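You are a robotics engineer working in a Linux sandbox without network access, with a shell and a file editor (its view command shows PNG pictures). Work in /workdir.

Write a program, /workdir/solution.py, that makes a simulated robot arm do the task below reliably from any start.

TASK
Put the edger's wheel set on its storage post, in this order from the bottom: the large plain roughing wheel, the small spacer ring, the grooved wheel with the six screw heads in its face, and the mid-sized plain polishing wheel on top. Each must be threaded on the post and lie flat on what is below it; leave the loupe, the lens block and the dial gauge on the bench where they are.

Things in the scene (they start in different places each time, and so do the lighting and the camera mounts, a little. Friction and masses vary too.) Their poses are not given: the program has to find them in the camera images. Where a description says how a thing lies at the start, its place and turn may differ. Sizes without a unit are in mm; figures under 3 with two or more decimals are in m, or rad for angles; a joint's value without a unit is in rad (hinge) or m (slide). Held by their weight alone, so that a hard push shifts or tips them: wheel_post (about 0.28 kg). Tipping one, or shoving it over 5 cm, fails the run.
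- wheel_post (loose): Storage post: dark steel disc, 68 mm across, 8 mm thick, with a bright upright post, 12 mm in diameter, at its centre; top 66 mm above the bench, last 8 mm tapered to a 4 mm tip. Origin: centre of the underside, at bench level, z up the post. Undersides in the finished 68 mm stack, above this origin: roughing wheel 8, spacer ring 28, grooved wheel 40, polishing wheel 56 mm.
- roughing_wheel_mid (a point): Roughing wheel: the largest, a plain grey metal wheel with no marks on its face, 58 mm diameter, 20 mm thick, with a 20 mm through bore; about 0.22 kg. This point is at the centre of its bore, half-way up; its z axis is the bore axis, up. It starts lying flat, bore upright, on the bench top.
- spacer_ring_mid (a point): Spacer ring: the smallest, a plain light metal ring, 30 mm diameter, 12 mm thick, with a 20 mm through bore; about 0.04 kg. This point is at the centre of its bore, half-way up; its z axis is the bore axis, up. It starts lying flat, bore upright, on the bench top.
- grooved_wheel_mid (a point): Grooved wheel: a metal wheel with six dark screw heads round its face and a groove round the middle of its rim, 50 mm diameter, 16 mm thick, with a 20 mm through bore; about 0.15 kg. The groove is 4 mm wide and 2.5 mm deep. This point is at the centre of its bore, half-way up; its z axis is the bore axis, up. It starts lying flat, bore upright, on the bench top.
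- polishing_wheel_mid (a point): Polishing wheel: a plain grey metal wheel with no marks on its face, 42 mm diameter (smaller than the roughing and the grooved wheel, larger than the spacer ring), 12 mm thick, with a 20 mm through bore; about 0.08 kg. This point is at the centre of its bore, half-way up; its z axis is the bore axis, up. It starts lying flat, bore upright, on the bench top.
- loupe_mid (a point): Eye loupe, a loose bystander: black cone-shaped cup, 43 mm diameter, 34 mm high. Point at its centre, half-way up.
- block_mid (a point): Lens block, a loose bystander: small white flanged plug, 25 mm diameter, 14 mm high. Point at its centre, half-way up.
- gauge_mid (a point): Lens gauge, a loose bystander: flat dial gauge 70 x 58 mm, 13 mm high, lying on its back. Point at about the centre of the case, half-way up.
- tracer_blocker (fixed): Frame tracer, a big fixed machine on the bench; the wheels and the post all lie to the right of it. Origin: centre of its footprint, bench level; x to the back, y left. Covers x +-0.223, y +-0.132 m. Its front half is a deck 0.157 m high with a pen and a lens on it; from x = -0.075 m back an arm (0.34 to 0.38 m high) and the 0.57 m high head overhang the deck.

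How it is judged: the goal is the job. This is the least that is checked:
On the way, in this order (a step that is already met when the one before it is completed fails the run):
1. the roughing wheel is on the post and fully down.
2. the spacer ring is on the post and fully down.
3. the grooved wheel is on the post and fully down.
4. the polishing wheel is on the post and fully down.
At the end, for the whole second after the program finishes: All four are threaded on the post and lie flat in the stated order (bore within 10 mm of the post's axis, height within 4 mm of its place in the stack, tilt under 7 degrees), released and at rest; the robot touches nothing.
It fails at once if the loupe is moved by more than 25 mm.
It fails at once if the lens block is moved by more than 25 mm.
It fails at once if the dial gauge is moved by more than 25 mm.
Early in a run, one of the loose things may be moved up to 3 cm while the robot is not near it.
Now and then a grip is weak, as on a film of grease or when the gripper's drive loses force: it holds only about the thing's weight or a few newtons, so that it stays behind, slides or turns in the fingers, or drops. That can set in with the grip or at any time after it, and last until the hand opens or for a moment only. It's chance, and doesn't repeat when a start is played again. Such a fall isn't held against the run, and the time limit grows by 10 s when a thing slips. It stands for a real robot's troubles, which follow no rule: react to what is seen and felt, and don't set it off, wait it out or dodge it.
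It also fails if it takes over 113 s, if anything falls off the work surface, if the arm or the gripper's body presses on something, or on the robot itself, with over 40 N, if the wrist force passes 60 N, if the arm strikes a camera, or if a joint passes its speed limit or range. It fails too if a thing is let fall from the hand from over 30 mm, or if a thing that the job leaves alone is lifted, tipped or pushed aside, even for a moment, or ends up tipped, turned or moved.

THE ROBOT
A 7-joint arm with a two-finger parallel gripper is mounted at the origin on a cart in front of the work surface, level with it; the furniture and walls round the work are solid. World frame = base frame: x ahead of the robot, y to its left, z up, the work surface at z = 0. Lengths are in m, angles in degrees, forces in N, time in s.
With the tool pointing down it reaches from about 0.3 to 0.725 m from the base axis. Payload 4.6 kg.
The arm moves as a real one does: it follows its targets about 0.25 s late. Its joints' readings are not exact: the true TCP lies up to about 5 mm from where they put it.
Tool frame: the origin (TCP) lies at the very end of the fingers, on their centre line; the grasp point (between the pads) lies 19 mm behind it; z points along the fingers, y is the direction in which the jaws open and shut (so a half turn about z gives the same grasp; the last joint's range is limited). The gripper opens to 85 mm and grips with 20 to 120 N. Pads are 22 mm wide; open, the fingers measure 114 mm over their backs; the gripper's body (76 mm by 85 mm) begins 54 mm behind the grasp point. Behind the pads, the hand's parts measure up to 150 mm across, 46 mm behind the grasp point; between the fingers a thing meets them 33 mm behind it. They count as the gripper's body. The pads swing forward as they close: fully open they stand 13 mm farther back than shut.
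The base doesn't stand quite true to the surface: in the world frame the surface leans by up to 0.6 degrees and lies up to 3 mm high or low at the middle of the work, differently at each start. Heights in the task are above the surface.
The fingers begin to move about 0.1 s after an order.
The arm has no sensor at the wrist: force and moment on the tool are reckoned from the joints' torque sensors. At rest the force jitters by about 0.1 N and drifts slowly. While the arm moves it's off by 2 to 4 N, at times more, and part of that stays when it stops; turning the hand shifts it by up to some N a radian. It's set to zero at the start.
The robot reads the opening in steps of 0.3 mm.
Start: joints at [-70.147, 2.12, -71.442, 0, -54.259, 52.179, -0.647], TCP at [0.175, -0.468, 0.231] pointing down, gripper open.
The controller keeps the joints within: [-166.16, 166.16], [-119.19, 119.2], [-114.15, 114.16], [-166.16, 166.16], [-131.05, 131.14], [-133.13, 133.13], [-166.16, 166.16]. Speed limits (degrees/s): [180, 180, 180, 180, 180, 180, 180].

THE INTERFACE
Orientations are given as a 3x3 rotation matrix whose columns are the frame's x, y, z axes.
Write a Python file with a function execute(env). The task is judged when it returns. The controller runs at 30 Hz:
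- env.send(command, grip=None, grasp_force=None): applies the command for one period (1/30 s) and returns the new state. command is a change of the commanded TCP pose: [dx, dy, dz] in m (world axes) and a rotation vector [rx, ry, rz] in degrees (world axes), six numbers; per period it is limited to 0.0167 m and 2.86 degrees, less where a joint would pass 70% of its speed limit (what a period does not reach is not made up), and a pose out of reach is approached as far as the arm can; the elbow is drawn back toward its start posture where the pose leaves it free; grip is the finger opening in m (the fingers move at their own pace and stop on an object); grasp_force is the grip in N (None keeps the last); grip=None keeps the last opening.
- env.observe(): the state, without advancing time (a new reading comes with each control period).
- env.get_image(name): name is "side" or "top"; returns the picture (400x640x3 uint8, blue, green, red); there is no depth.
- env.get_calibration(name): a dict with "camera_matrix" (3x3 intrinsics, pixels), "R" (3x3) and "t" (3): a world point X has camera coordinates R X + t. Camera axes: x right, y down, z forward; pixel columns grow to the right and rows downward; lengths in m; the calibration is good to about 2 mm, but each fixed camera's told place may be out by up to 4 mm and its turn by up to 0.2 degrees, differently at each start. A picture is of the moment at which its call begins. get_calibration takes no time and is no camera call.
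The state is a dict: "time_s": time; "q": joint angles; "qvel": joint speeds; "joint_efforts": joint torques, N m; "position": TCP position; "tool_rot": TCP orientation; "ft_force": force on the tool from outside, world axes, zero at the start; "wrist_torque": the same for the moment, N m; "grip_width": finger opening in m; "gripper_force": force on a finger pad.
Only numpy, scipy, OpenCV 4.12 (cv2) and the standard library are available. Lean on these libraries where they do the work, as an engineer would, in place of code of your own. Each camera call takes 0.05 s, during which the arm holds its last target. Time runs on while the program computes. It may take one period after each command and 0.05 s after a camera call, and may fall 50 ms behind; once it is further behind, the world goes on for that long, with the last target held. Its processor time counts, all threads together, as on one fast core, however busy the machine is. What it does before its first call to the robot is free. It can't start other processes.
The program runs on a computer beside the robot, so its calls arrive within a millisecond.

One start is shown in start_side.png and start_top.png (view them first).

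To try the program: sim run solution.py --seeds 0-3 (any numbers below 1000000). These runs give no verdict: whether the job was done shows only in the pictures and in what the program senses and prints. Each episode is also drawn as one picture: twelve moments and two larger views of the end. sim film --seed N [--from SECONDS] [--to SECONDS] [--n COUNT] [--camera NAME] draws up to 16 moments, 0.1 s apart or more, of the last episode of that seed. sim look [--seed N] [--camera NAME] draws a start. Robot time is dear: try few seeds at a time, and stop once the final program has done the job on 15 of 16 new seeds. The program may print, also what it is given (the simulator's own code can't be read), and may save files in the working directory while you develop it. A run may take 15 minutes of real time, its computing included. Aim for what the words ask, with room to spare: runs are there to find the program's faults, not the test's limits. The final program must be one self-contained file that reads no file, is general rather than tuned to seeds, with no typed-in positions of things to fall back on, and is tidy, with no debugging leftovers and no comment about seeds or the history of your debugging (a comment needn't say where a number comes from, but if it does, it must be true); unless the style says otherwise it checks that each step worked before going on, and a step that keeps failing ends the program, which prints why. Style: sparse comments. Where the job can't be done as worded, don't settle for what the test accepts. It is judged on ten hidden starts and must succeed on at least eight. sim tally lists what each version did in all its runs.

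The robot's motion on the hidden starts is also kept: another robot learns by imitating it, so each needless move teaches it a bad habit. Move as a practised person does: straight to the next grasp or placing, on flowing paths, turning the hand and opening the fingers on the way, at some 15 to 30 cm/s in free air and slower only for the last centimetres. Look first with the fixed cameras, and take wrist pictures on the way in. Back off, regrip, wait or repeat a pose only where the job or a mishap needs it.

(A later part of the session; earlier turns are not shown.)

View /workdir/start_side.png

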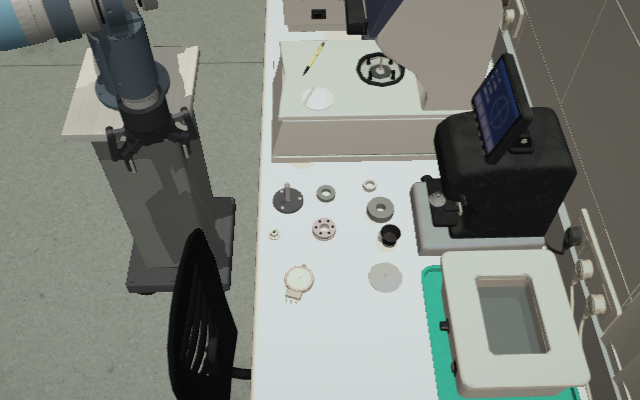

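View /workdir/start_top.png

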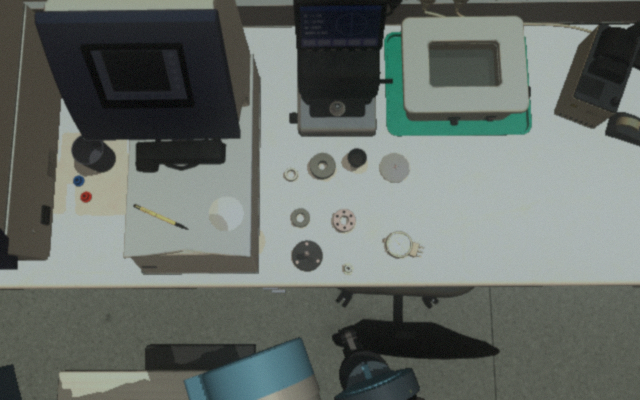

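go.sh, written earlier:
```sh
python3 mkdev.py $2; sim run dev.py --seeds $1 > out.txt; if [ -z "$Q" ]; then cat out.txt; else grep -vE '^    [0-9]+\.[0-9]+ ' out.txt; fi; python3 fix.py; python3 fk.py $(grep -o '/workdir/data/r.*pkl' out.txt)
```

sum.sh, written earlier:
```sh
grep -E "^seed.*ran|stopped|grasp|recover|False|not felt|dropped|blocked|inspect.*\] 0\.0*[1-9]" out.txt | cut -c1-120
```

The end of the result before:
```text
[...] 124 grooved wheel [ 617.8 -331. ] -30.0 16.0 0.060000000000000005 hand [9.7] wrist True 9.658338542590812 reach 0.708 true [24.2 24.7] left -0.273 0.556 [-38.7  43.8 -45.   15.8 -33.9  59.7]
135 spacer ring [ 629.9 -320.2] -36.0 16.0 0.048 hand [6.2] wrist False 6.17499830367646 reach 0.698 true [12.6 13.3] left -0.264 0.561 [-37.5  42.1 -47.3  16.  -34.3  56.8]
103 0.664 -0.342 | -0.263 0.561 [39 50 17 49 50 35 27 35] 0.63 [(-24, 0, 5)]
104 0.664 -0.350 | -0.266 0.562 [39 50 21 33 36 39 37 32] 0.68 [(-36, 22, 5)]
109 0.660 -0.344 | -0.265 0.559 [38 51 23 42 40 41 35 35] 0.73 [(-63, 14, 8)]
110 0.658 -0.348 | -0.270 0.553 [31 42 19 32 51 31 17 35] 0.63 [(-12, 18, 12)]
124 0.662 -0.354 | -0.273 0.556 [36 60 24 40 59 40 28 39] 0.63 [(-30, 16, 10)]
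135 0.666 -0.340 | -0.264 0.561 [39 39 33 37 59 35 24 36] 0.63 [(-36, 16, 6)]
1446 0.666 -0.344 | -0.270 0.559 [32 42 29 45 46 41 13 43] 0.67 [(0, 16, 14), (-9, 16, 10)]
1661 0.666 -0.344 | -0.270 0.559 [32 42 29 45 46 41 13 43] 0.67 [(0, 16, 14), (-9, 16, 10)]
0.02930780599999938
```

```bash
cd /workdir; cat solution.py
```

```bash
cd /workdir; Q=1 bash go.sh 104,106,109,135; bash sum.sh
```

```text
"""Stack the edger's four wheels on their storage post.

Things are located in the side camera's frame, with the bench at height 0. The arm is tied to that
frame by sighting the light band on its wrist, and by touching the bench once at the first grasp.
Near the tracer's head the hand tilts about the jaws' axis, which moves the bulky wrist clear and
leaves the wheel level.
"""
from collections import namedtuple
from copy import copy
from dataclasses import dataclass

import cv2
import numpy as np
from scipy import fft
from scipy.spatial.transform import Rotation

cv2.setNumThreads(1)

DT = 1 / 30
BORE_RADIUS = 0.010
POST_TOP = 0.066
SHAFT_RADIUS = 0.006
# name, radius, thickness, height of the underside in the stack
WHEELS = [("roughing wheel", 0.029, 0.020, 0.008), ("spacer ring", 0.015, 0.012, 0.028),
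          ("grooved wheel", 0.025, 0.016, 0.040), ("polishing wheel", 0.021, 0.012, 0.056)]

SEARCH_CENTRE, SEARCH_REACH = np.array([0.49, -0.49]), 0.23
NUDGE_REACH = 0.036
TRACER_HEAD_HEIGHT = 0.36    # of the lower edge of its front panel
TRAVEL_HEIGHT = POST_TOP + 0.015
TIP_HEIGHT = 0.0035     # fingertips above a gripped wheel's underside
GRIP_FORCE = 30.0
CONTACT_FORCE = 6.0
FAST, CREEP = 0.30, 0.012
TURN_RATE, TILT_RATE = 65.0, 25.0
ATTEMPTS = 6

BAND_HEIGHT = 0.177             # the wrist's light band, behind the TCP
# The drum at the forearm's end: its centre up the tool and back toward the base, radius, reach to the left.
DRUM_UP, DRUM_BACK, DRUM_RADIUS, DRUM_LEFT = 0.453, 0.108, 0.054, 0.097
WRIST_REACH = 0.775


class Failure(Exception):
    pass


def attitude(yaw, tilt):
    """The hand's turn from pointing straight down with its jaws along x."""
    return Rotation.from_euler("xz", [tilt, yaw], degrees=True)


def across(yaw):
    return np.array([-np.sin(np.radians(yaw)), np.cos(np.radians(yaw))])


# ---------------------------------------------------------------- vision

@dataclass
class Shape:
    """Half circles (radius, height, side, sign, weight) that outline a round thing.

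    side is NEAR or FAR from the camera; sign is +1 if darker inside, -1 if brighter, 0 if unknown.
    Edges much weaker than `contrast` count for little.
    """
    arcs: list
    contrast: float = 0.6


NEAR, FAR = 1, -1
WRIST_BAND = Shape([(0.0285, BAND_HEIGHT, NEAR, -1, 1)], 5)
POST = Shape([(0.0335, 0.008, FAR, 1, 1), (0.0335, 0, NEAR, 1, 1)], 20)
POST_FRONT = Shape([(0.0335, 0, NEAR, 1, 1)], 12)
LOUPE = Shape([(0.021, 0.034, FAR, 1, 1), (0.021, 0.034, NEAR, 1, 0.5)], 10)
GAUGE = Shape([(0.028, 0.013, NEAR, -1, 1), (0.028, 0.013, FAR, 0, 1)])
BLOCK = Shape([(0.0125, 0, NEAR, 0, 0.4), (0.007, 0.014, NEAR, -1, 0.6),
               (0.003, 0.014, NEAR, 1, 0.5), (0.003, 0.014, FAR, 1, 0.5)])


def lying_wheel(r, h):
    return Shape([(r, h, NEAR, -1, 0.7), (r, h, FAR, 0, 1), (r, 0, NEAR, 1, 0.8),
                  (BORE_RADIUS, h, FAR, 1, 0.5), (BORE_RADIUS, h, NEAR, 0, 0.4), (BORE_RADIUS, 0, FAR, 0, 0.3)], 0.3)


def held_wheel(r, h):
    return Shape([(r, h, NEAR, -1, 0.7), (r, h, FAR, 0, 0.6), (r, 0, NEAR, 0, 1),
                  (BORE_RADIUS, h, FAR, 1, 0.7), (BORE_RADIUS, h, NEAR, 0, 0.6)], 0.3)


class View:
    """One picture, in log brightness so that edges in the arm's shadow keep their strength."""
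    LOG = (100 * np.log(np.arange(256) + 15.0)).astype(np.float32)

    def __init__(self, env, camera):
        cal = env.get_calibration(camera)
        self.image = cv2.LUT(env.get_image(camera), self.LOG)
        self.projection = cal["camera_matrix"] @ np.column_stack([cal["R"], cal["t"]])
        self.eye = -cal["R"].T @ cal["t"]
        self.sees_walls = camera == "side"

    def lean(self, xy, z):
        """Sideways run of the line of sight per unit of height."""
        return (self.eye[:2] - xy) / (self.eye[2] - z)

    def turned(self, rotation, pivot):
        """The same picture, in a frame turned about pivot."""
        to_world = np.eye(4)
        to_world[:3, :3], to_world[:3, 3] = rotation.as_matrix(), pivot - rotation.apply(pivot)
        view = copy(self)
        view.projection = self.projection @ to_world
        view.eye = pivot + rotation.inv().apply(self.eye - pivot)
        return view

    def plan(self, centre, z, n, res):
        """The level plane at z as a square of 2n+1 cells: columns along x, rows along y."""
        grid = np.array([[res, 0, centre[0] - n * res], [0, res, centre[1] - n * res], [0, 0, z], [0, 0, 1]])
        return cv2.warpPerspective(self.image, self.projection @ grid, (2 * n + 1, 2 * n + 1),
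                                   flags=cv2.INTER_LINEAR | cv2.WARP_INVERSE_MAP, borderMode=cv2.BORDER_REPLICATE)

    def edges(self, centre, z, n, res, contrast):
        """Edge direction without sign (two channels) and with sign (two more), locally normalised."""
        plan = cv2.GaussianBlur(self.plan(centre, z, n, res), (0, 0), 0.001 / res)
        gx = cv2.Sobel(plan, cv2.CV_32F, 1, 0, scale=0.001 / res / 8)
        gy = cv2.Sobel(plan, cv2.CV_32F, 0, 1, scale=0.001 / res / 8)
        grey = np.full((1, 3), 1 / 3, np.float32)
        xx, yy, xy, x, y = (cv2.transform(a, grey) for a in (gx * gx, gy * gy, gx * gy, gx, gy))
        k = 2 * round(0.002 / res) + 1
        power = cv2.dilate(xx + yy, np.ones((k, k), np.uint8)) + contrast ** 2
        return cv2.merge([(xx - yy) / power, 2 * xy / power, x / np.sqrt(power), y / np.sqrt(power)])

    def match(self, shape, centre, base, reach, res=0.001):
        """How well the shape, standing at height `base`, fits at each place around centre."""
        top = max(arc[1] for arc in shape.arcs)
        lean = self.lean(centre, base + top)
        m = int(max(r + (top - h) * np.linalg.norm(lean) for r, h, *_ in shape.arcs) / res) + 3
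        kernel = np.zeros((2 * m + 1, 2 * m + 1, 4), np.float32)
        for r, h, side, sign, weight in shape.arcs:
            angle = np.arctan2(side * lean[1], side * lean[0]) + np.linspace(-1.54, 1.54, 60)
            normal = np.column_stack([np.cos(angle), np.sin(angle)])
            sign *= self.sees_walls
            unsigned = np.column_stack([np.cos(2 * angle), np.sin(2 * angle)]) * (0.3 if sign else 1)
            value = np.hstack([unsigned, 0.7 * sign * normal]) * weight / len(angle)
            point = (r * normal + (top - h) * lean) / res + m
            for corner in ((0, 0), (0, 1), (1, 0), (1, 1)):
                cell = point.astype(int) + corner
                share = np.prod(1 - abs(cell - point), axis=1, keepdims=True)
                np.add.at(kernel, (cell[:, 1], cell[:, 0]), (value * share).astype(np.float32))
        kernel /= sum(arc[4] for arc in shape.arcs)
        n = round(reach / res)
        edges = self.edges(centre, base + top, n + m, res, shape.contrast)
        size = (fft.next_fast_len(len(edges), real=True),) * 2
        spectrum = fft.rfft2(edges, size, axes=(0, 1)) * fft.rfft2(kernel, size, axes=(0, 1)).conj()
        return Scores(fft.irfft2(spectrum.sum(axis=2), size)[:2 * n + 1, :2 * n + 1].copy(), centre, res)

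    def locate(self, shape, centre, base, reach):
        return self.match(shape, centre, base, reach).best()


class Scores:
    def __init__(self, values, centre, res):
        self.values, self.res = values, res
        self.origin = centre - res * (len(values) // 2)

    def exclude(self, xy, radius):
        cell = np.round((xy - self.origin) / self.res).astype(int)
        cv2.circle(self.values, cell.tolist(), max(int(radius / self.res), 0), -1, cv2.FILLED)

    def best(self):
        s = self.values
        j, i = np.unravel_index(np.argmax(s), s.shape)
        cell = np.array([i, j], float)
        if 0 < i < len(s) - 1 and 0 < j < len(s) - 1:
            for axis, (a, b, c) in enumerate((s[j, i - 1:i + 2], s[j - 1:j + 2, i])):
                cell[axis] += 0.5 * (a - c) / min(a - 2 * b + c, -1e-6)
        return self.origin + cell * self.res, float(s[j, i])


@dataclass(eq=False)
class Thing:
    name: str
    radius: float
    height: float
    shape: Shape
    seat: float = 0.0       # a wheel's underside in the finished stack
    base: float = 0.0       # its underside now
    xy: np.ndarray = None
    surveyed: np.ndarray = None


Plan = namedtuple("Plan", "merit yaw tilt opening gap tilt_first", defaults=[False])


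class Scene:
    def __init__(self):
        self.wheels = [Thing(name, r, h, lying_wheel(r, h), seat) for name, r, h, seat in WHEELS]
        self.post = Thing("post", 0.034, 0.008, POST)
        self.loupe = Thing("loupe", 0.0215, 0.034, LOUPE)
        self.gauge = Thing("dial gauge", 0.031, 0.013, GAUGE)
        self.block = Thing("lens block", 0.0125, 0.014, BLOCK)
        self.stacked = []
        self.top_shift = None   # top camera's xy minus the side camera's
        self.gauge_tab = None   # from the dial's centre to the middle of its probe block
        self.left = self.head_front = None  # y of the tracer's side, x of its head's front
        self.machines = []

    def loose(self):
        """Everything on the bench, the most distinctive first."""
        rough, spacer, grooved, polish = self.wheels
        order = [self.post, rough, grooved, polish, self.loupe, spacer, self.gauge, self.block]
        return [t for t in order if t not in self.stacked]

    def survey(self, side, top):
        found, shifts = [], []
        for thing in self.loose():
            scores = side.match(thing.shape, SEARCH_CENTRE, 0, SEARCH_REACH, res=0.002)
            for other in found:
                scores.exclude(other.xy, other.radius + thing.radius)
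            candidates = []
            for _ in range(3):
                rough_xy = scores.best()[0]
                scores.exclude(rough_xy, 0.010)
                xy, score = side.locate(thing.shape, rough_xy, 0, 0.004)
                top_xy, top_score = top.locate(thing.shape, xy, 0, 0.014)
                candidates.append((score + 0.5 * top_score, xy, top_xy))
            score, thing.xy, top_xy = max(candidates, key=lambda c: c[0])
            if score < 0.35 and (thing is self.post or thing in self.wheels):
                raise Failure(f"cannot see the {thing.name}")
            thing.surveyed = thing.xy
            found.append(thing)
            shifts.append(top_xy - thing.xy)
        self.top_shift = np.median(shifts, axis=0)
        self.find_gauge_tab(side)
        self.find_tracer(top)
        self.find_machines(top)

    def find_gauge_tab(self, view):
        strength = np.linalg.norm(view.edges(self.gauge.xy, 0.008, 50, 0.001, 2)[..., :2], axis=2)
        polar = cv2.warpPolar(strength, (50, 72), (50, 50), 50, cv2.INTER_LINEAR)[:, 36:48].mean(axis=1)
        angle = np.radians(5 * np.argmax(sum(np.roll(polar, k) for k in range(-3, 4))))
        self.gauge_tab = 0.040 * np.array([np.cos(angle), np.sin(angle)])

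    def find_tracer(self, top):
        """The front right corner of the tracer's head: a wide dark panel over the light deck."""
        n, res = 100, 0.0015
        centre = SEARCH_CENTRE + [0.08, 0.33]
        plan = cv2.GaussianBlur(top.plan(centre, TRACER_HEAD_HEIGHT, n, res).mean(axis=2), (0, 0), 1)
        wide = cv2.morphologyEx(plan, cv2.MORPH_CLOSE, np.ones((105, 3), np.uint8))[40:160].mean(axis=0)
        drop = wide[:-4] - wide[4:]
        if drop.max() < 30:
            raise Failure("cannot see the frame tracer")
        front = np.argmax(drop) + 2
        along = plan[:60, front + 2:front + 9].mean(axis=1)
        side = np.argmax(along[:-3] - along[3:]) + 1.5
        self.head_front, self.left = centre + res * (np.array([front, side]) - n) - self.top_shift

    def find_machines(self, top):
        """The low front of the machines behind the things, and their taller part, as rows of cylinders."""
        n, res = 130, 0.002
        origin = SEARCH_CENTRE - n * res
        plan = top.plan(SEARCH_CENTRE + self.top_shift, 0, n, res)[:int((self.left - 0.02 - origin[1]) / res)]
        first = min(int((max(t.xy[0] + t.radius for t in self.loose()) - origin[0]) / res) - 3, 2 * n - 15)
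        darkens = (plan[:, first:-4] - plan[:, first + 4:]).max(axis=2) > 15
        share = darkens[n // 2:].mean(axis=0)
        edge = np.argmax(share > 0.7 * share.max())
        rows = np.flatnonzero(np.convolve(darkens[:, edge:edge + 6].any(axis=1), np.ones(10), "valid") > 9)
        x, y = origin + res * np.array([first + edge + 3, rows.max() + 10 if len(rows) else len(plan)])
        self.machines = [(x + back + 0.02, y + beyond - 0.015 * k, 0.02, height)
                         for back, beyond, height in ((0, 0, 0.035), (0.03, 0.02, 0.2)) for k in range(1, 20)]

    def track(self, view, thing):
        """Follow a thing that may have been nudged. True if it is in sight."""
        shape = POST_FRONT if thing is self.post else thing.shape
        near_xy, near_score = view.locate(shape, thing.xy, thing.base, 0.002)
        scores = view.match(shape, thing.surveyed, thing.base, NUDGE_REACH, res=0.0015)
        for other in self.loose():
            if other is not thing and other.base == thing.base:
                scores.exclude(other.xy, other.radius + thing.radius - 0.008)
        xy, score = view.locate(shape, scores.best()[0], thing.base, 0.002)
        if score > max(near_score + 0.05, 0.5 if thing is self.post else 0.28):
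            thing.xy = xy
            return True
        if thing is self.post and near_score > 0.5:
            thing.xy = near_xy
        return near_score > (0.35 if thing is self.post else 0.22)

    def find_fallen(self, side, top, wheel):
        """Find a dropped wheel; the top camera tells how far along the side camera's ray it lies."""
        scores = side.match(wheel.shape, SEARCH_CENTRE, 0, SEARCH_REACH, res=0.002)
        x, y, radius, height = self.obstacles([wheel]).T
        guesses = [(self.post.xy, wheel.seat, 0.006)]
        for _ in range(5):
            ground = scores.best()[0]
            scores.exclude(ground, 0.010)
            for base in np.arange(0, max(wheel.seat, 0.020) + 0.001, 0.004):
                xy = ground + side.lean(ground, wheel.height) * base
                apart = np.hypot(x - xy[0], y - xy[1])
                inside = (apart < radius + 0.5 * wheel.radius) & (base < height - 0.005)
                supported = base == 0 or np.any((apart < radius + wheel.radius) & (base < height + 0.005))
                if supported and not inside.any():
                    guesses.append((xy, base, 0.003))
        candidates = []
        for guess, base, reach in guesses:
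            xy, score = side.locate(wheel.shape, guess, base, reach)
            score += 0.5 * top.locate(wheel.shape, xy + self.top_shift, base, 0.002)[1]
            candidates.append((score - 0.04 * (base > 0), xy, base))
        score, xy, base = max(candidates, key=lambda c: c[0])
        if score < 0.33:
            raise Failure(f"the {wheel.name} fell and is not lying flat anywhere in sight")
        wheel.xy = wheel.surveyed = xy
        wheel.base = base

    def obstacles(self, without):
        """Upright cylinders, as rows of x, y, radius, top."""
< truncated lines 314-455 >
...         return True
        return False

    def stop(self):
        self.moves, self.sink, self.goal = [], 0.0, self.command.copy()

    def resync(self):
        """At rest, write off whatever the controller did not carry out."""
        if abs(self.state["qvel"]).max() < 0.5 and not self.moves:
            error = self.pose() - self.command
            self.command += np.where(abs(error) > [0.001, 0.001, 0.002, 1, 1], error, 0)
            self.goal = self.command.copy()

    def pressed(self):
        return self.forces[-1] - min(self.forces) > CONTACT_FORCE

    def lower(self, floor, slow_from, creep=CREEP, gate=None, abort=lambda: False):
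        """Go down toward floor, creeping below slow_from and easing through the height `gate`.

        Returns the height of a contact, else None.
        """
        while self.command[2] > floor + 1e-6 and not abort():
            z = self.command[2]
            self.sink = min(self.sink + 0.9 * DT, 0.2, creep + 5 * max(z - slow_from, 0), (z - floor) / DT)
            if gate is not None:
                self.sink = min(self.sink, 0.04 + 6 * max(abs(z - gate) - 0.004, 0))
            self.step()
            if self.pressed():
                return self.relieve()
        self.sink = 0.0
        if not abort() and self.run(0.2, self.pressed):
            return self.relieve()
        return None

    def relieve(self):
        """Take back the part of the command that ran ahead of the blocked hand."""
        self.stop()
        z = self.pose()[2]
        while self.command[2] < z:
            self.sink = -min(z + 0.001 - self.command[2], 0.015) / DT
            self.step()
        self.sink = 0.0
        return z


# ---------------------------------------------------------------- the job

@dataclass
class Load:
    wheel: Thing
    width: float            # finger opening on it
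    underside: float        # its underside, above the TCP
    off_centre: float       # its axis from the TCP, across the pads
    slid: float = 0.0       # how far it has since slid down
    opening: float = 0.0    # finger opening for its release


class Job:
    def __init__(self, env):
        self.env = env
        self.arm = Arm(env)
        self.scene = Scene()
        self.home = self.arm.pose()
        self.shift = np.zeros(2)    # side camera's xy minus the arm's
        self.levels = []            # (xy, bench height by the arm's reading)
        self.band_lean = None       # the line of sight to the wrist band when last seen
        self.hand_seen = False
        side, top = View(env, "side"), View(env, "top")
        self.scene.survey(side, top)
        if not self.sight_hand(side, self.home, 0.025):
            raise Failure("cannot see the wrist in the side camera")

    def bench(self, xy):
        if not self.levels:
            return 0.0
        places, heights = (np.array(a) for a in zip(*self.levels))
        centre = places.mean(axis=0)
        spread = np.vstack([places - centre, 0.03 * np.eye(2)])
        slope = np.linalg.lstsq(spread, np.append(heights - heights.mean(), [0, 0]), rcond=None)[0]
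        return heights.mean() + (xy - centre) @ slope

    def sight_hand(self, view, pose, reach):
        """Update the shift between the arm's and the camera's frame. True if the wrist band was seen."""
        xy = pose[:2] + self.shift
        tcp = np.append(xy, pose[2] - self.bench(xy))
        turn = attitude(*pose[3:])
        seen, score = view.turned(turn, tcp).locate(WRIST_BAND, xy, tcp[2], reach)
        if score < 0.45:
            return False
        band = tcp + turn.apply([0, 0, BAND_HEIGHT])
        error = turn.apply([*(seen - xy), 0])
        self.band_lean = view.lean(band[:2], band[2])
        self.shift = self.shift + error[:2] - self.band_lean * error[2]
        return True

    def look(self):
        """A side picture, and the hand's pose at that moment in the camera's frame."""
        self.arm.state = self.env.observe()
        pose = self.arm.pose()
        view = View(self.env, "side")
        self.hand_seen = self.sight_hand(view, pose, 0.005 if self.levels else 0.008)
        pose[:2] += self.shift
        pose[2] -= self.bench(pose[:2])
        return view, pose

    def track_in_sight(self, view, hand, things):
        for thing in things:
            aside = thing.xy + view.lean(thing.xy, 0) * hand[2] - hand[:2]
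            if aside[1] < -thing.radius or abs(aside[0]) > 0.08 + thing.radius:
                self.scene.track(view, thing)

    def travel(self, xy, plan, above=0.0):
        """Queue an arch to the point over xy. Returns the times at which the crossing starts and ends."""
        arm = self.arm
        z = self.bench(xy) + TRAVEL_HEIGHT + above
        rise = z - arm.goal[2]
        from_above = rise < -0.05
        start = 0.0 if from_above else arm.move(z=z) * (0.65 if rise > 0.008 else 0)
        if plan.tilt_first:
            start = max(start, 0.7 * arm.move(tilt=plan.tilt))
        end = arm.move(xy - self.shift, yaw=plan.yaw, tilt=plan.tilt, delay=start, least=0.5)
        if from_above:
            end = max(end, arm.move(z=z, delay=0.3 * end, least=0.7 * end))
        return start, end

    @staticmethod
    def grasp_point(wheel, yaw, tilt):
        """Where the TCP goes so that the wheel's rim meets the middle of the pads."""
        return wheel.xy + across(yaw) * np.sin(np.radians(tilt)) * (pad_setback(2 * wheel.radius) + 0.004)

    def approach(self, wheel):
        """Bring the open hand over the wheel, already on its way down. False if the wheel is gone."""
        arm, scene = self.arm, self.scene
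        for _ in range(ATTEMPTS):
            plan = scene.plan_grasp(wheel, arm.goal)
            if plan.gap < -0.002:
                raise Failure(f"no room for the hand round the {wheel.name}")
            start, end = self.travel(self.grasp_point(wheel, plan.yaw, plan.tilt), plan)
            arm.run(start + 0.2)
            arm.grip = plan.opening
            arm.run(end - start - 0.35)
            for _ in range(4):
                arm.sink += 0.7 * DT
                arm.step()
            view, hand = self.look()
            if not scene.track(view, wheel):
                arm.stop()
                return False
            self.track_in_sight(view, hand, [t for t in scene.loose() if t is not wheel and
                                             (t is scene.post or np.linalg.norm(t.xy - wheel.xy) < 0.13)])
            gap = scene.hand_gap(wheel.xy, wheel.base, [plan.yaw], plan.tilt, plan.opening, [wheel])[0]
            onward = scene.plan_release(wheel, plan)
            aim = self.grasp_point(wheel, plan.yaw, plan.tilt) - self.shift
            if np.linalg.norm(aim - arm.goal[:2]) < 0.008 and min(gap, onward.gap) > min(plan.gap - 0.002, 0.003):
                arm.move(aim)
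                return True
            arm.sink = 0.0
        raise Failure(f"cannot get the hand over the {wheel.name} with room to spare")

    def touch_bench(self, wheel):
        """Find the bench with the open fingers on either side of the wheel."""
        level = -tip_rise(self.arm.grip, self.arm.goal[4])
        z = self.arm.lower(level - 0.012, level + 0.005)
        if z is None or z > level + 0.008:
            return False
        self.levels.append((wheel.xy, z - level))
        self.shift = self.shift - self.band_lean * (z - level)
        return True

    def grasp(self, wheel):
        """Go down and close on the wheel. Returns the load, or None if it is not properly held."""
        arm = self.arm
        first = not self.levels
        if first and not self.touch_bench(wheel):
            return None
        z = self.bench(wheel.xy) + wheel.base + TIP_HEIGHT - tip_rise(2 * wheel.radius, arm.goal[4])
        if first:
            arm.run(arm.move(self.grasp_point(wheel, *arm.goal[3:]) - self.shift, z))
        elif arm.lower(z, z, creep=0.03) is not None:
            return None
        opening, arm.grip = arm.grip, 2 * wheel.radius - 0.014
        arm.run(1.0, lambda: arm.state["gripper_force"] > 0.6 * GRIP_FORCE)
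        arm.run(2 * DT)
        arm.resync()
        if abs(arm.width() - 2 * wheel.radius) > 0.005 or arm.state["gripper_force"] < 0.5 * GRIP_FORCE:
            self.release(opening)
            return None
        pose = arm.pose()
        return Load(wheel, arm.width(), self.bench(wheel.xy) + wheel.base - pose[2],
                    (wheel.xy - self.shift - pose[:2]) @ across(pose[3]))

    def lost(self, load):
        return self.arm.width() < load.width - 0.004

    def release(self, opening):
        self.arm.grip = opening
        self.arm.run(0.8, lambda: self.arm.width() > opening - 0.005)

    def inspect_load(self, view, hand, load):
        """The held wheel's xy from the TCP, and how far it has slid down the pads."""
        wheel = load.wheel
        offset = load.off_centre * across(hand[3])
        base = hand[2] + load.underside
        shape = held_wheel(wheel.radius, wheel.height)
        expected = hand[:2] + offset
        xy, score = view.locate(shape, expected, base, 0.003 if self.hand_seen else 0.005)
        wide_xy, wide_score = view.locate(shape, expected, base, 0.012)
        if wide_score > max(score + 0.08, 0.28):
            lean = view.lean(expected, base)
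            slid = np.clip((wide_xy - expected)[1] / lean[1], 0, wheel.height - TIP_HEIGHT)
            return wide_xy - lean * slid - hand[:2], slid
        trust = 0 if score < 0.25 else 0.5 if self.hand_seen else 0.8
        return offset + trust * (xy - expected), 0.0

    def carry(self, load):
        """Take the wheel to just over the post's tip. Returns "over", or else what went wrong."""
        arm, scene, post = self.arm, self.scene, self.scene.post
        offset = load.off_centre * across(arm.goal[3])
        for _ in range(ATTEMPTS):
            plan = scene.plan_hand(load.wheel, post, arm.goal, arm.goal[4])
            if plan.gap < -0.002:
                return "no room at the post"
            load.opening = plan.opening
            if arm.run(self.travel(post.xy - offset, plan, load.slid - load.underside)[1], lambda: self.lost(load)):
                return "dropped"
            view, hand = self.look()
            if not scene.track(view, post):
                arm.run(0.3)
                continue
            offset, load.slid = self.inspect_load(view, hand, load)
            aim = post.xy - offset - self.shift
            headroom = arm.goal[2] + load.underside - load.slid - self.bench(post.xy) - POST_TOP
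            if np.linalg.norm(aim - arm.goal[:2]) < 0.005 and headroom > 0.010:
                arm.move(aim, least=0.2)
                return "over"
        return "not lined up with the post"

    def thread(self, load):
        """Lower the wheel down the post. Returns "seated" if it was felt to land at the right height."""
        arm, post, wheel = self.arm, self.scene.post, load.wheel
        zero = self.bench(post.xy) - load.underside + load.slid
        seat = zero + wheel.seat
        z = arm.lower(seat - 0.004, seat + 0.003, gate=zero + POST_TOP - 0.002, abort=lambda: self.lost(load))
        if self.lost(load):
            return "dropped"
        if z is not None and z - seat > max(wheel.height - TIP_HEIGHT - load.slid - 0.001, 0.004):
            return "blocked"
        self.release(load.opening)
        if z is None or abs(z - seat) > 0.004:
            return "not felt to land"
        if len(self.levels) == 1 and not load.slid:
            self.levels.append((post.xy, self.bench(post.xy) + z - seat))
        return "seated"

    def put_back(self, load):
        """Set the wheel down where it came from, for a fresh grasp."""
        arm, wheel = self.arm, load.wheel
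        plan = self.scene.plan_hand(wheel, wheel, arm.goal, arm.goal[4])
        if not arm.run(self.travel(wheel.xy, plan, load.slid - load.underside)[1], lambda: self.lost(load)):
            z = self.bench(wheel.xy) + wheel.base - load.underside
            arm.lower(z, z + wheel.radius, creep=0.018, abort=lambda: self.lost(load))
            self.release(plan.opening)

    def recover(self, wheel, glance):
        """Find a wheel that is out of the hand: by a glance under the hand, else with the arm drawn back."""
        arm, scene = self.arm, self.scene
        here = arm.pose()[:2] + self.shift
        arm.stop()
        arm.grip = max(arm.grip, 2 * wheel.radius + 0.008)
        rise = arm.move(z=max(arm.goal[2], self.bench(here) + TRAVEL_HEIGHT + 0.01))
        for centre, base, reach, enough in ((scene.post.xy, wheel.seat, 0.005, 0.22), (wheel.xy, wheel.base, 0.015, 0.29)):
            if glance and np.linalg.norm(centre - here) < 0.03:
                arm.run(rise + 0.2)
                xy, score = self.look()[0].locate(wheel.shape, centre, base, reach)
                if score > enough:
                    wheel.xy = wheel.surveyed = xy
                    wheel.base = base
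                    return
                rise = 0.0
        arm.move(z=self.home[2], delay=0.5 * rise)
        arm.run(arm.move(self.home[:2], delay=rise) + 0.2)
        side, top = View(self.env, "side"), View(self.env, "top")
        scene.track(side, scene.post)
        scene.find_fallen(side, top, wheel)
        for thing in scene.loose():
            if thing not in (wheel, scene.post):
                scene.track(side, thing)

    def attempt(self, wheel):
        if not self.approach(wheel):
            return "not where it was"
        load = self.grasp(wheel)
        if load is None:
            return "not gripped"
        for _ in range(2):
            outcome = self.carry(load)
            if outcome == "over":
                outcome = self.thread(load)
            if outcome != "blocked":
                break
        if outcome in ("blocked", "no room at the post", "not lined up with the post"):
            self.put_back(load)
        return outcome

    def stack(self, wheel):
        previous = None
        for _ in range(ATTEMPTS):
            outcome = self.attempt(wheel)
            if outcome == "seated":
                return
            print(f"The {wheel.name}: {outcome}; looking for it.")
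            self.recover(wheel, glance=outcome != "not where it was" and not outcome == previous == "not gripped")
            if wheel.base == wheel.seat and np.linalg.norm(wheel.xy - self.scene.post.xy) < 0.008:
                return
            previous = outcome
        raise Failure(f"the {wheel.name} is not on the post after {ATTEMPTS} attempts")

    def run(self):
        arm, scene = self.arm, self.scene
        for wheel in scene.wheels:
            self.stack(wheel)
            scene.stacked.append(wheel)
        arm.run(arm.move(z=max(arm.goal[2], self.bench(scene.post.xy) + TRAVEL_HEIGHT + 0.01)) + 0.2)


def execute(env):
    try:
        Job(env).run()
        print("All four wheels are on the post.")
    except Failure as failure:
        print(f"Stopped: {failure}.")
```

```text
seed 104: ran (24.6 s, 0.22 s of it while the program computed)
  peaks (forces smoothed over 0.04 s; joint_speed as a share of its limit): {'wrist_N': 25.24, 'joint_speed': 0.28}
  printed:
    All four wheels are on the post.
    /workdir/data/r3367.pkl
seed 106: ran (24.86 s, 0.11 s of it while the program computed)
  peaks (forces smoothed over 0.04 s; joint_speed as a share of its limit): {'wrist_N': 25.26, 'joint_speed': 0.4}
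  printed:
    All four wheels are on the post.
    /workdir/data/r3370.pkl
seed 109: ran (27.75 s, 0.2 s of it while the program computed)
  peaks (forces smoothed over 0.04 s; joint_speed as a share of its limit): {'wrist_N': 25.72, 'joint_speed': 0.34}
  printed:
    The roughing wheel: dropped; looking for it.
    All four wheels are on the post.
    /workdir/data/r3369.pkl
seed 135: ran (26.3 s, 0.22 s of it while the program computed)
  peaks (forces smoothed over 0.04 s; joint_speed as a share of its limit): {'wrist_N': 25.38, 'joint_speed': 0.39}
  printed:
    All four wheels are on the post.
    /workdir/data/r3376.pkl
seed 104 drawn, picture: /workdir/pics/film_31_104.png
seed 106 drawn, picture: /workdir/pics/film_31_106.png
seed 109 drawn, picture: /workdir/pics/film_31_109.png
seed 135 drawn, picture: /workdir/pics/film_31_135.png
4 run
/workdir/data/r3367.pkl min wrist gap 34.5 mm at 20.3 s, fk err 0.000, vmax 0.34
/workdir/data/r3370.pkl min wrist gap 10.6 mm at 10.1 s, fk err 0.000, vmax 0.34
/workdir/data/r3369.pkl min wrist gap 4.4 mm at 13.2 s, fk err 0.000, vmax 0.33
/workdir/data/r3376.pkl min wrist gap 15.3 mm at 11.4 s, fk err 0.000, vmax 0.33
seed 104: ran (24.6 s, 0.22 s of it while the program computed)
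    4.33 grasp Load(wheel=T roughing wheel F 32 w 57.5 yaw 21 tilt -0
    9.39 grasp Load(wheel=T spacer ring F 28 w 28.5 yaw 21 tilt 0
    14.78 grasp Load(wheel=T grooved wheel F 29 w 48.0 yaw 0 tilt -0
    19.91 grasp Load(wheel=T polishing wheel F 28 w 39.5 yaw -36 tilt 20
seed 106: ran (24.86 s, 0.11 s of it while the program computed)
    4.16 grasp Load(wheel=T roughing wheel F 33 w 57.2 yaw 18 tilt -0
    9.62 grasp Load(wheel=T spacer ring F 28 w 27.8 yaw -12 tilt 16
    15.64 grasp Load(wheel=T grooved wheel F 27 w 48.0 yaw -21 tilt 0
    20.57 grasp Load(wheel=T polishing wheel F 27 w 40.7 yaw -21 tilt 4
seed 109: ran (27.75 s, 0.2 s of it while the program computed)
    The roughing wheel: dropped; looking for it.
    4.25 grasp Load(wheel=T roughing wheel F 32 w 57.5 yaw 20 tilt 0
    4.88 carry dropped 
    5.35 recover None [534.7, -409.0]0.0000
    7.08 grasp Load(wheel=T roughing wheel F 30 w 56.0 yaw 20 tilt 0
    12.82 grasp Load(wheel=T spacer ring F 29 w 27.5 yaw -30 tilt 12
    18.57 grasp Load(wheel=T grooved wheel F 27 w 49.0 yaw -21 tilt 0
    23.50 grasp Load(wheel=T polishing wheel F 27 w 40.1 yaw -21 tilt -0
seed 135: ran (26.3 s, 0.22 s of it while the program computed)
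    4.63 grasp Load(wheel=T roughing wheel F 32 w 56.6 yaw 20 tilt -0
    11.02 grasp Load(wheel=T spacer ring F 28 w 27.8 yaw -36 tilt 16
    16.45 grasp Load(wheel=T grooved wheel F 28 w 48.0 yaw -21 tilt 0
    21.65 grasp Load(wheel=T polishing wheel F 27 w 40.4 yaw -21 tilt 0
```

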